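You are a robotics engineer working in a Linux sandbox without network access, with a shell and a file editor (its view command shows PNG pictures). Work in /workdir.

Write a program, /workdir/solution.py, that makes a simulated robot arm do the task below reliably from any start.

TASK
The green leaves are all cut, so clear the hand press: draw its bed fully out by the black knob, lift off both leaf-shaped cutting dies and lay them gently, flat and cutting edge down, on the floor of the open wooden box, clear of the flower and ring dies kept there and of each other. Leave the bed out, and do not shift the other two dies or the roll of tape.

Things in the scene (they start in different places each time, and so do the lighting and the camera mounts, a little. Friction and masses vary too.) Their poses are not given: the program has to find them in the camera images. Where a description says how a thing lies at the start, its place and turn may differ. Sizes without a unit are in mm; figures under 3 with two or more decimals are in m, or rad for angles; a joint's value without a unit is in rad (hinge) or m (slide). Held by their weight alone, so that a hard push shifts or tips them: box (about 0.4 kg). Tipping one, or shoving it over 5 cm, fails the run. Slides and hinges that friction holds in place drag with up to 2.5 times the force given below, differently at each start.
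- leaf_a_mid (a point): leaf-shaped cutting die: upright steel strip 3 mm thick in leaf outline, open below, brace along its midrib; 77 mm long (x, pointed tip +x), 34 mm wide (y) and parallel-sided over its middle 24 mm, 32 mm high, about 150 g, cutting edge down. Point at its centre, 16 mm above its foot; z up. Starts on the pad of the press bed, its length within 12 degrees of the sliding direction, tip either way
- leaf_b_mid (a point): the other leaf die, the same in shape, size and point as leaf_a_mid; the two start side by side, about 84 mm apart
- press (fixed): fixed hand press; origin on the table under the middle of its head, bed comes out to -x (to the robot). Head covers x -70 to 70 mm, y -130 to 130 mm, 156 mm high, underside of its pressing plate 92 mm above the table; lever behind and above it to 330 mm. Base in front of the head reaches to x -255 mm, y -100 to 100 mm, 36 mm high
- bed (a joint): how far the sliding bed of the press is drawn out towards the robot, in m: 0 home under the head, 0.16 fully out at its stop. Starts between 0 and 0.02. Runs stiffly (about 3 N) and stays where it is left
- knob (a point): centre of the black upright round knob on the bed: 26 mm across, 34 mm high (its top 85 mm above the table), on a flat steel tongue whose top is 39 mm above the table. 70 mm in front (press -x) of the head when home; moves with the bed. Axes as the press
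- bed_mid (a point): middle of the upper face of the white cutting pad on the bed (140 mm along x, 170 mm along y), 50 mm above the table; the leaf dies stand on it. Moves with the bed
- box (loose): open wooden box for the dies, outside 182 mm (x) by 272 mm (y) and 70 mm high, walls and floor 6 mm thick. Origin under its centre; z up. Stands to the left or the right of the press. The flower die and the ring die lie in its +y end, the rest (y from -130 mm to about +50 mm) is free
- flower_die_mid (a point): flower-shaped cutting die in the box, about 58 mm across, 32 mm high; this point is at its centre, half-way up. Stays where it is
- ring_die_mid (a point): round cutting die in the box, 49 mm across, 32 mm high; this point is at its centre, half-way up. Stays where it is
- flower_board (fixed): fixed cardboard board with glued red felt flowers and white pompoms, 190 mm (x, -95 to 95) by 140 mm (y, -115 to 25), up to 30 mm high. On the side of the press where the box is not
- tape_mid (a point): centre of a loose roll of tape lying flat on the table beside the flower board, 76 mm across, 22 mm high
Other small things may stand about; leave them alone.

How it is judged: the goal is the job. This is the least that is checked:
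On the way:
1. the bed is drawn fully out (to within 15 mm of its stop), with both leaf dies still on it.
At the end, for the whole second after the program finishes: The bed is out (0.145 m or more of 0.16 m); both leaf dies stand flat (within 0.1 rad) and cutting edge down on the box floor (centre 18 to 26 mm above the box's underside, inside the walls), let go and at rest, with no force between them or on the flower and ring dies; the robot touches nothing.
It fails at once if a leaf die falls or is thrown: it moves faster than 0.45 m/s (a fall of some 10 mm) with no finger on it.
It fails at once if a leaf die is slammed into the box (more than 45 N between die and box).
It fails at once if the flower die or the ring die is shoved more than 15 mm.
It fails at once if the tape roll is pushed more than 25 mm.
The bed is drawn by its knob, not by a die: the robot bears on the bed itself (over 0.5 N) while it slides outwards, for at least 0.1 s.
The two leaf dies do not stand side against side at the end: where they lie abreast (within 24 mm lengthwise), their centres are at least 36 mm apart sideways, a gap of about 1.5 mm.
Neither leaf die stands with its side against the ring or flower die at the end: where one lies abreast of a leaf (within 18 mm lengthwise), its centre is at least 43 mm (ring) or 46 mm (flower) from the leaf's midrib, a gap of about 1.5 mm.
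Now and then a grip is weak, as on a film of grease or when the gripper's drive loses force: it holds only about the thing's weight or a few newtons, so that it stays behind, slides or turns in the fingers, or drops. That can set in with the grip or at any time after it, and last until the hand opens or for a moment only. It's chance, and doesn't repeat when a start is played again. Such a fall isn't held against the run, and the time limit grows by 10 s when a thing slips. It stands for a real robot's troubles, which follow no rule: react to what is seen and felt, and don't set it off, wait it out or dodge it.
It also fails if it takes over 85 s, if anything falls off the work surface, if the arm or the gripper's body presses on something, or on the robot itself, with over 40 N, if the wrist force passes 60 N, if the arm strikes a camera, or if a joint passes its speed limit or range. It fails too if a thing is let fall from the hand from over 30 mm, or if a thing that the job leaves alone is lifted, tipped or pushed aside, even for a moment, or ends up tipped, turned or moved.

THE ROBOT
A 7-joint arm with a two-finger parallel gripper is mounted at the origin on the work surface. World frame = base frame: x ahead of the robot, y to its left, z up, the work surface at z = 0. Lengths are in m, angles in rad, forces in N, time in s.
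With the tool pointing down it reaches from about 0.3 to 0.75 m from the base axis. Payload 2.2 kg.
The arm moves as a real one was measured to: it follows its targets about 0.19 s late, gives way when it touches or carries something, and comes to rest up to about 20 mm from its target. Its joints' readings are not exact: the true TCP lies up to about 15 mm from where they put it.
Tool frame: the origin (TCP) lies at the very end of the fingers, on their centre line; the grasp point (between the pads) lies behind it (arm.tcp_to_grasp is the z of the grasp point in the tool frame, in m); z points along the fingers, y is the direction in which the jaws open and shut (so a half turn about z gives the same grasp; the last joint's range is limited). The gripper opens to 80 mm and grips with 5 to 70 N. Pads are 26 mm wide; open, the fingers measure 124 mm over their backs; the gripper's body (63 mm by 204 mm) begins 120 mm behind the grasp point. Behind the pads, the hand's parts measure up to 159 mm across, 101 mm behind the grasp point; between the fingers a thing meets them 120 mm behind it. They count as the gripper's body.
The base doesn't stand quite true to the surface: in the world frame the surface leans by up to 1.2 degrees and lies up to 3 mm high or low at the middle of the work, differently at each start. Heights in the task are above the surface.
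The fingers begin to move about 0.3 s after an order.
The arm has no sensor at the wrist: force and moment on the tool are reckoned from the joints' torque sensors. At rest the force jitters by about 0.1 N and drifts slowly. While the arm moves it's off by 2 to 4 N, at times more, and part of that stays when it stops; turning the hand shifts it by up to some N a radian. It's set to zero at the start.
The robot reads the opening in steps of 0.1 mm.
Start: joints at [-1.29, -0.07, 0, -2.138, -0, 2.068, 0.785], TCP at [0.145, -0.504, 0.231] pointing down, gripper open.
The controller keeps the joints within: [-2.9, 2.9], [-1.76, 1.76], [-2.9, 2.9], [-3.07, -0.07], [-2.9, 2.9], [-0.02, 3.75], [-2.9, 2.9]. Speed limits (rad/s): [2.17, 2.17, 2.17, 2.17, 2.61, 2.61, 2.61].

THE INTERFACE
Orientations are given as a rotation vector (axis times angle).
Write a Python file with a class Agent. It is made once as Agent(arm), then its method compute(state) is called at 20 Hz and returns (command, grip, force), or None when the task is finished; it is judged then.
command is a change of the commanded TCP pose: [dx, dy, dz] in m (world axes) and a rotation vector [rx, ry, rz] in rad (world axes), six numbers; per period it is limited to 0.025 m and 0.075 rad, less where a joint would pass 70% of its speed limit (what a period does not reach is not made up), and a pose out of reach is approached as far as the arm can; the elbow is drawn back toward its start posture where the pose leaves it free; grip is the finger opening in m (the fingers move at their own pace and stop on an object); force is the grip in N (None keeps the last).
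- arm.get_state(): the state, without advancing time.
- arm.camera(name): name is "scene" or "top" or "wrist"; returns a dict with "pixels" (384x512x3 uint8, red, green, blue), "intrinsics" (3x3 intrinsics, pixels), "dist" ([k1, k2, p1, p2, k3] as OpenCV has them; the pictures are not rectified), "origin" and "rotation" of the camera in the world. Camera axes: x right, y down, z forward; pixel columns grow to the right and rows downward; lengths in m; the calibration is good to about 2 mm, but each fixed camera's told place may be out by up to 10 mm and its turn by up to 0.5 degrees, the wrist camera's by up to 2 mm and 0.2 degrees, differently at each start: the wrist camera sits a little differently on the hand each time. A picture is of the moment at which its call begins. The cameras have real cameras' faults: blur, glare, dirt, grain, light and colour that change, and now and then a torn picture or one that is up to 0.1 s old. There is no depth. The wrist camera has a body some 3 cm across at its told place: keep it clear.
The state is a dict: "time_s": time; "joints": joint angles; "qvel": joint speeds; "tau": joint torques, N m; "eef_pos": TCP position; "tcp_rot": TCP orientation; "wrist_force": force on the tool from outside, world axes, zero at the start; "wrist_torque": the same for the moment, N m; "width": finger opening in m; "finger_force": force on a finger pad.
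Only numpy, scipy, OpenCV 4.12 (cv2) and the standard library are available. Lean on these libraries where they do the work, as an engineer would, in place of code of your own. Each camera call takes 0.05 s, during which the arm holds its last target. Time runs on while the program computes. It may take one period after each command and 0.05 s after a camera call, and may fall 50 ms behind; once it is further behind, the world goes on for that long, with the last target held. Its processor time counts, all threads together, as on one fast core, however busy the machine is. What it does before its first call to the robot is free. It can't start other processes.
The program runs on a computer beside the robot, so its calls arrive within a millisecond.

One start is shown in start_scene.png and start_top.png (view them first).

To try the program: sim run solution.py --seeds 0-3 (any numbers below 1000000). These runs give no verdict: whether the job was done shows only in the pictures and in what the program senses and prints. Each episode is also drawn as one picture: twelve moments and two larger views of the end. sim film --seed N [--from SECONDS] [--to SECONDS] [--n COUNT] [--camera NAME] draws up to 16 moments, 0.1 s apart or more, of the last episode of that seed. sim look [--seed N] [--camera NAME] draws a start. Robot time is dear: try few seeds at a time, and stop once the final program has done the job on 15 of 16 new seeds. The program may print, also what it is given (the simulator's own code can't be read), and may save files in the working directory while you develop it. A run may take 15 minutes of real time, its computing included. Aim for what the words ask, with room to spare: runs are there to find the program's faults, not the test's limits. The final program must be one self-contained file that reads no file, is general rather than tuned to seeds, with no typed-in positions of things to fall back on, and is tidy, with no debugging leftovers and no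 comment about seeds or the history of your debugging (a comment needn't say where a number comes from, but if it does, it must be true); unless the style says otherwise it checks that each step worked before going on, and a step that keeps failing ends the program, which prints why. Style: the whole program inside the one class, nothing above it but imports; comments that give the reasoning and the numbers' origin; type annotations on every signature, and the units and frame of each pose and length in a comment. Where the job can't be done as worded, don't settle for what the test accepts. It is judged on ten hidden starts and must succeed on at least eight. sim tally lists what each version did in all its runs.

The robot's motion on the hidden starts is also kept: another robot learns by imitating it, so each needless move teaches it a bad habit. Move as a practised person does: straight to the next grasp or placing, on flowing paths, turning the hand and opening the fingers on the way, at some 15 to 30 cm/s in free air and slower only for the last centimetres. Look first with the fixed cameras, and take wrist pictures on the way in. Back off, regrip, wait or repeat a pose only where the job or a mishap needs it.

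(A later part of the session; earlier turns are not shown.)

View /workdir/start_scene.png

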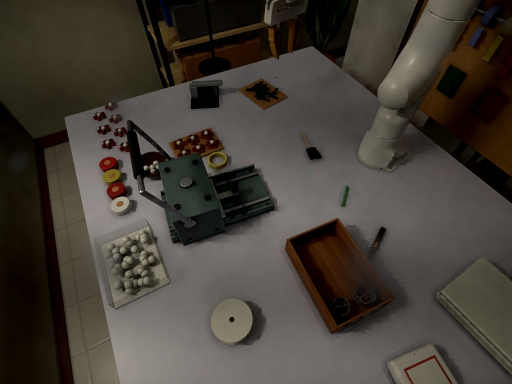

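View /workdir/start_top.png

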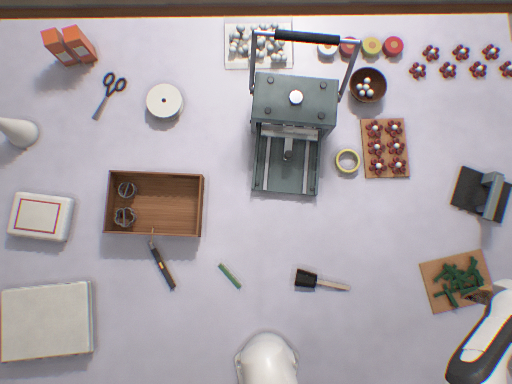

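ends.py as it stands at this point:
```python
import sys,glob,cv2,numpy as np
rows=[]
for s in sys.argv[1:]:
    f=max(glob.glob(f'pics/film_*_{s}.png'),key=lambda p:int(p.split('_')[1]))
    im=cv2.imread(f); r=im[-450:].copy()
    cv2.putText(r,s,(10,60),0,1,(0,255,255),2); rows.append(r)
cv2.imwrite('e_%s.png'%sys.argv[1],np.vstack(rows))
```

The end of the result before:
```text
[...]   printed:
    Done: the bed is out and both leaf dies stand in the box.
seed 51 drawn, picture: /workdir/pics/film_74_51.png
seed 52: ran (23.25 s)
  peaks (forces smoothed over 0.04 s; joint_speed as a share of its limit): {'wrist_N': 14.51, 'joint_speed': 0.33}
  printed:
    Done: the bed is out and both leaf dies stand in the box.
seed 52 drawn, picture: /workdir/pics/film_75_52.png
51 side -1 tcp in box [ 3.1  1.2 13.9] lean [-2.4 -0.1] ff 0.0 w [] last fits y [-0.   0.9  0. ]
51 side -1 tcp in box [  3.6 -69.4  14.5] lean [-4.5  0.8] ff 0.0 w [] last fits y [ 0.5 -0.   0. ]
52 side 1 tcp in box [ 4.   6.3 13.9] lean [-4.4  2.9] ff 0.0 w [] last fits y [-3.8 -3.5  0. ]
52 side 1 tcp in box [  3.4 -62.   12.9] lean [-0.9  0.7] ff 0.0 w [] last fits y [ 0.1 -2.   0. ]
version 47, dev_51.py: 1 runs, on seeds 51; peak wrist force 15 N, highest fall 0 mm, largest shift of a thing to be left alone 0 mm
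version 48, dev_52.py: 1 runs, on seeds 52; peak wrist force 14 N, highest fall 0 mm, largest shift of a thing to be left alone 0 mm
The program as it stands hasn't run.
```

```bash
cd /workdir && md5sum solution.py && seq 200 207 | xargs -P4 -I{} sh -c 'sim run solution.py --seeds {} > val/{}.txt 2>&1'; for s in $(seq 200 207); do grep -v "^1 run\|printed:\|drawn" val/$s.txt | sed 's/peaks.*limit)//'; done; sim tally | tail -1; python3 ends.py 200 201 202 203; python3 ends.py 204 205 206 207
```

```text
7dedec0b094e1a5a7a2935a7645ccadd  solution.py
seed 200: ran (23.3 s)
  : {'wrist_N': 15.03, 'joint_speed': 0.33}
    Done: the bed is out and both leaf dies stand in the box.
seed 201: ran (25.85 s)
  : {'wrist_N': 17.26, 'joint_speed': 0.3}
    Done: the bed is out and both leaf dies stand in the box.
seed 202: ran (23.3 s, 0.05 s of it while the program computed)
  : {'wrist_N': 14.22, 'joint_speed': 0.32}
    Done: the bed is out and both leaf dies stand in the box.
seed 203: ran (23.35 s)
  : {'wrist_N': 14.76, 'joint_speed': 0.31}
    Done: the bed is out and both leaf dies stand in the box.
seed 204: ran (24.25 s)
  : {'wrist_N': 14.71, 'joint_speed': 0.32}
    Done: the bed is out and both leaf dies stand in the box.
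seed 205: ran (24.0 s)
  : {'wrist_N': 14.86, 'joint_speed': 0.41}
    Done: the bed is out and both leaf dies stand in the box.
seed 206: ran (24.0 s)
  : {'wrist_N': 18.72, 'joint_speed': 0.29}
    Done: the bed is out and both leaf dies stand in the box.
seed 207: ran (23.4 s)
  : {'wrist_N': 15.12, 'joint_speed': 0.3}
    Done: the bed is out and both leaf dies stand in the box.
version 49, solution.py as it stands: 8 runs, on seeds 200-207; peak wrist force 19 N, highest fall 0 mm, largest shift of a thing to be left alone 0 mm
```

View /workdir/e_200.png

View /workdir/e_204.png

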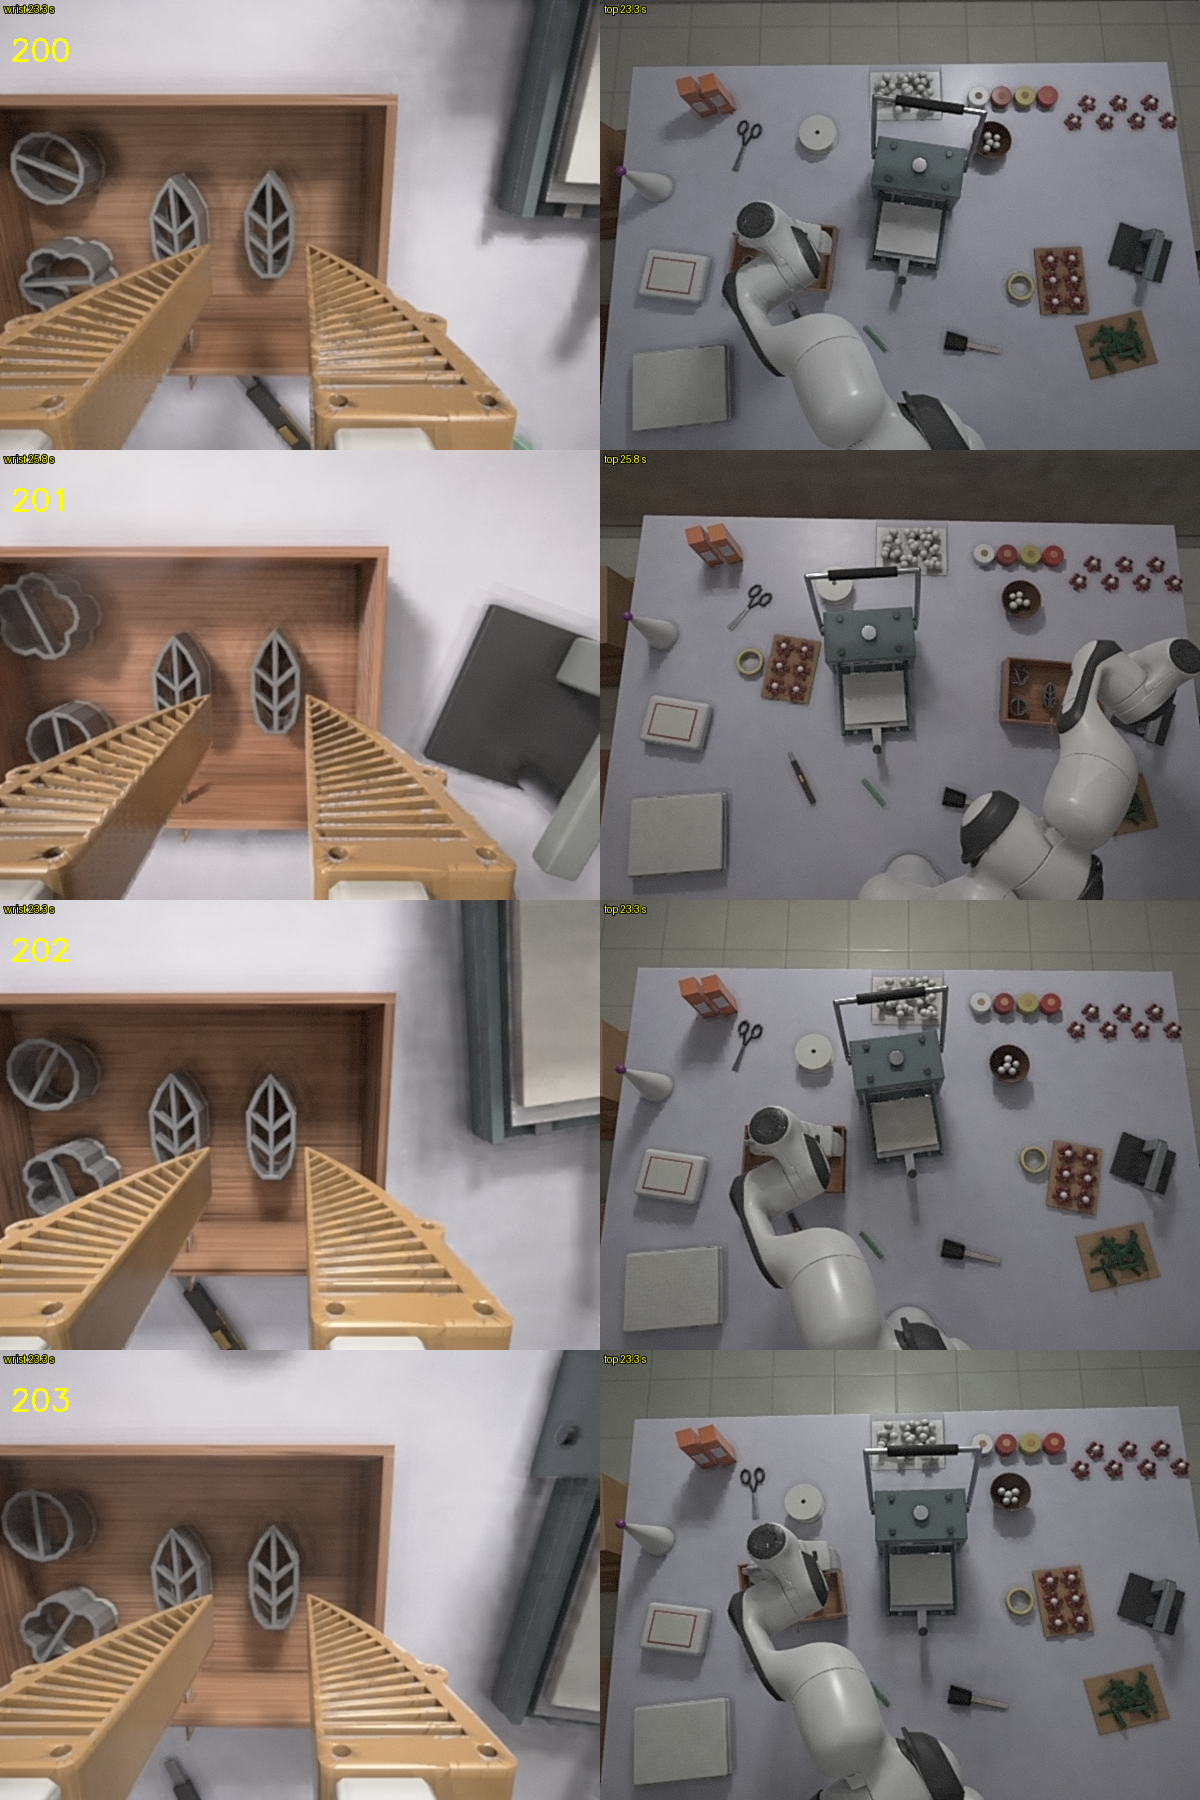

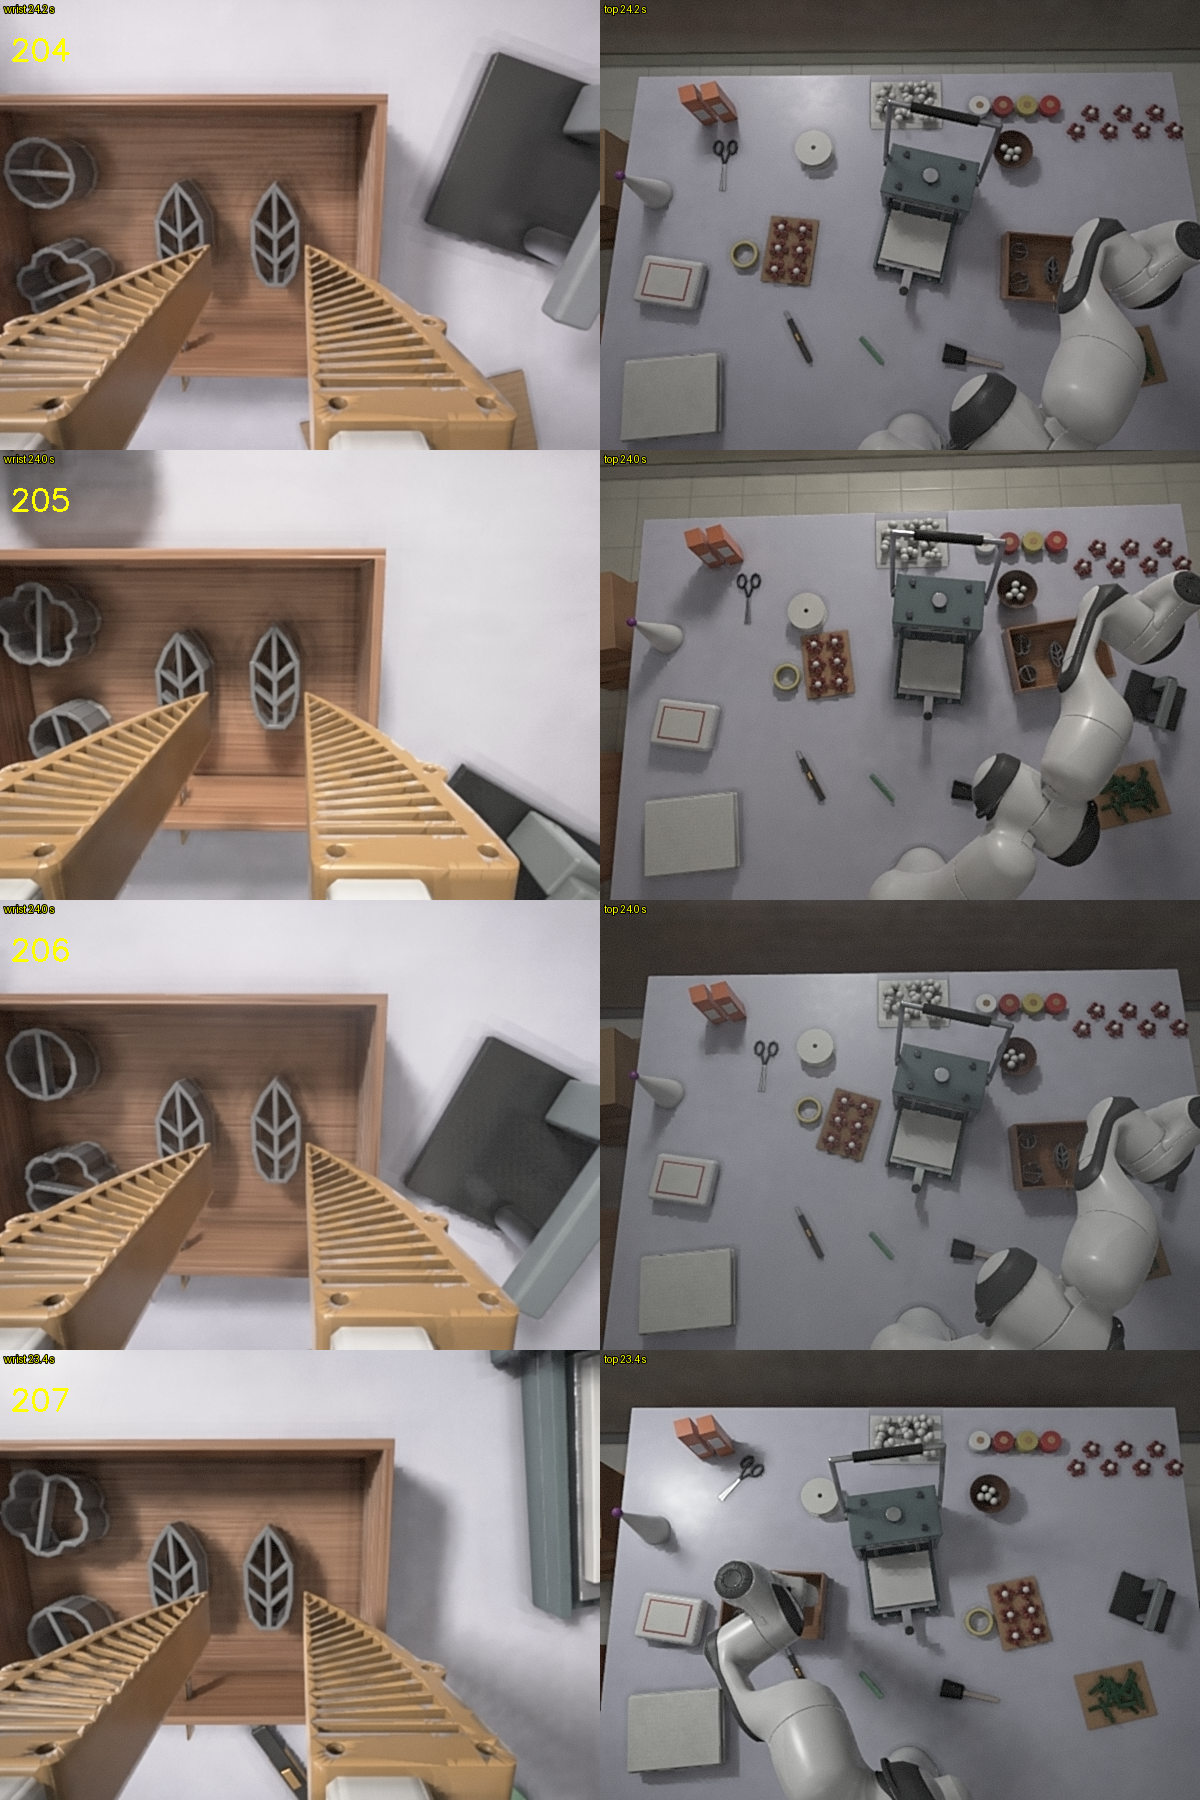

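```bash
cd /workdir && seq 208 215 | xargs -P4 -I{} sh -c 'sim run solution.py --seeds {} > val/{}.txt 2>&1'; for s in $(seq 208 215); do grep -v "^1 run\|printed:\|drawn" val/$s.txt | sed 's/peaks.*limit)//'; done; sim tally | tail -4; md5sum solution.py; python3 ends.py 208 209 210 211; python3 ends.py 212 213 214 215
```

```text
seed 208: ran (23.95 s)
  : {'wrist_N': 15.39, 'joint_speed': 0.32}
    Done: the bed is out and both leaf dies stand in the box.
seed 209: ran (24.9 s)
  : {'wrist_N': 11.84, 'joint_speed': 0.28}
    Done: the bed is out and both leaf dies stand in the box.
seed 210: ran (23.05 s)
  : {'wrist_N': 18.84, 'joint_speed': 0.32}
    Done: the bed is out and both leaf dies stand in the box.
seed 211: ran (26.4 s)
  : {'wrist_N': 14.28, 'joint_speed': 0.31}
    The grip went weak; putting the leaf die back to grip it again.
    Done: the bed is out and both leaf dies stand in the box.
seed 212: ran (23.15 s)
  : {'wrist_N': 17.95, 'joint_speed': 0.32}
    Done: the bed is out and both leaf dies stand in the box.
seed 213: ran (24.25 s)
  : {'wrist_N': 13.79, 'joint_speed': 0.32}
    Done: the bed is out and both leaf dies stand in the box.
seed 214: ran (23.75 s)
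  : {'wrist_N': 14.01, 'joint_speed': 0.31}
    Done: the bed is out and both leaf dies stand in the box.
seed 215: ran (22.95 s)
  : {'wrist_N': 17.46, 'joint_speed': 0.31}
    Done: the bed is out and both leaf dies stand in the box.
version 46, solution.py: 16 runs, on seeds 100-115; peak wrist force 20 N, highest fall 0 mm, largest shift of a thing to be left alone 3 mm
version 47, dev_51.py: 1 runs, on seeds 51; peak wrist force 15 N, highest fall 0 mm, largest shift of a thing to be left alone 0 mm
version 48, dev_52.py: 1 runs, on seeds 52; peak wrist force 14 N, highest fall 0 mm, largest shift of a thing to be left alone 0 mm
version 49, solution.py as it stands: 16 runs, on seeds 200-215; peak wrist force 19 N, highest fall 0 mm, largest shift of a thing to be left alone 0 mm
7dedec0b094e1a5a7a2935a7645ccadd  solution.py
```

View /workdir/e_208.png

View /workdir/e_212.png

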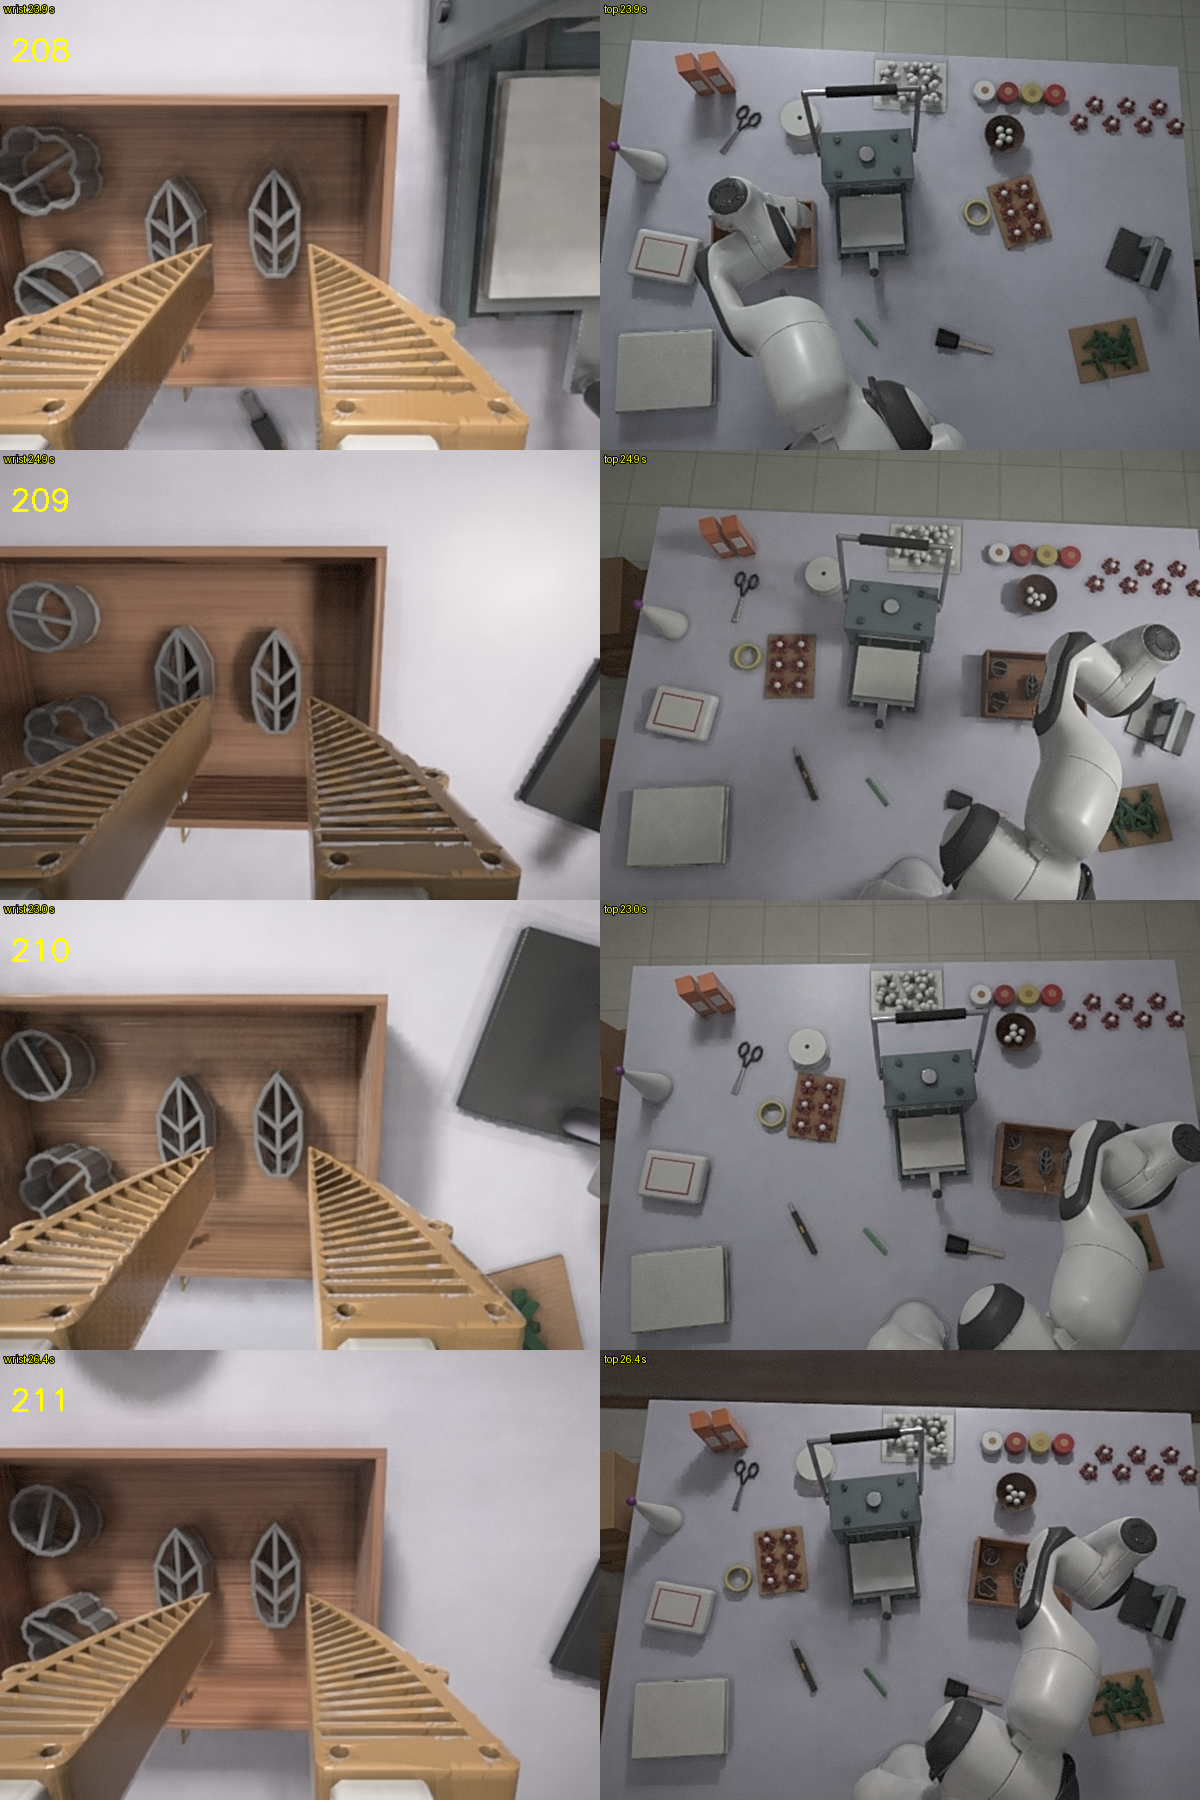

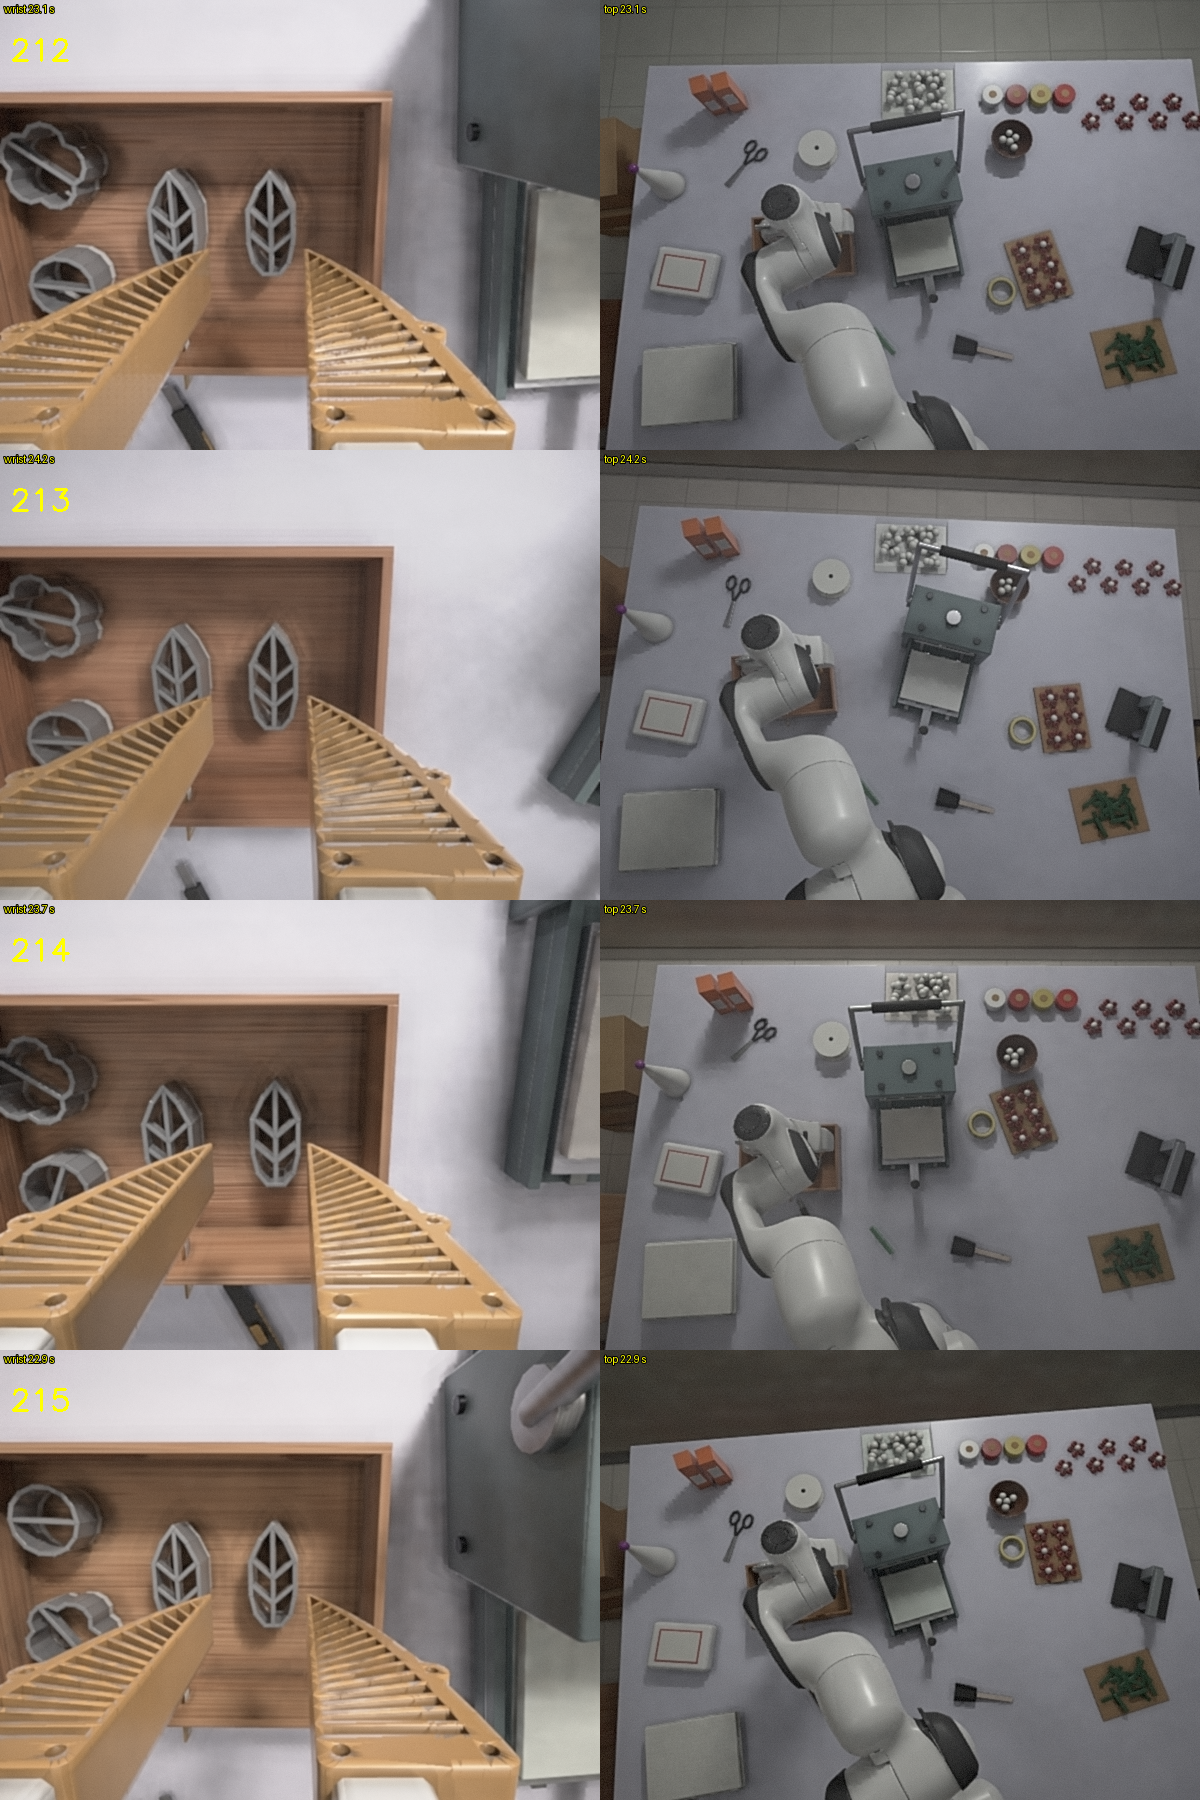

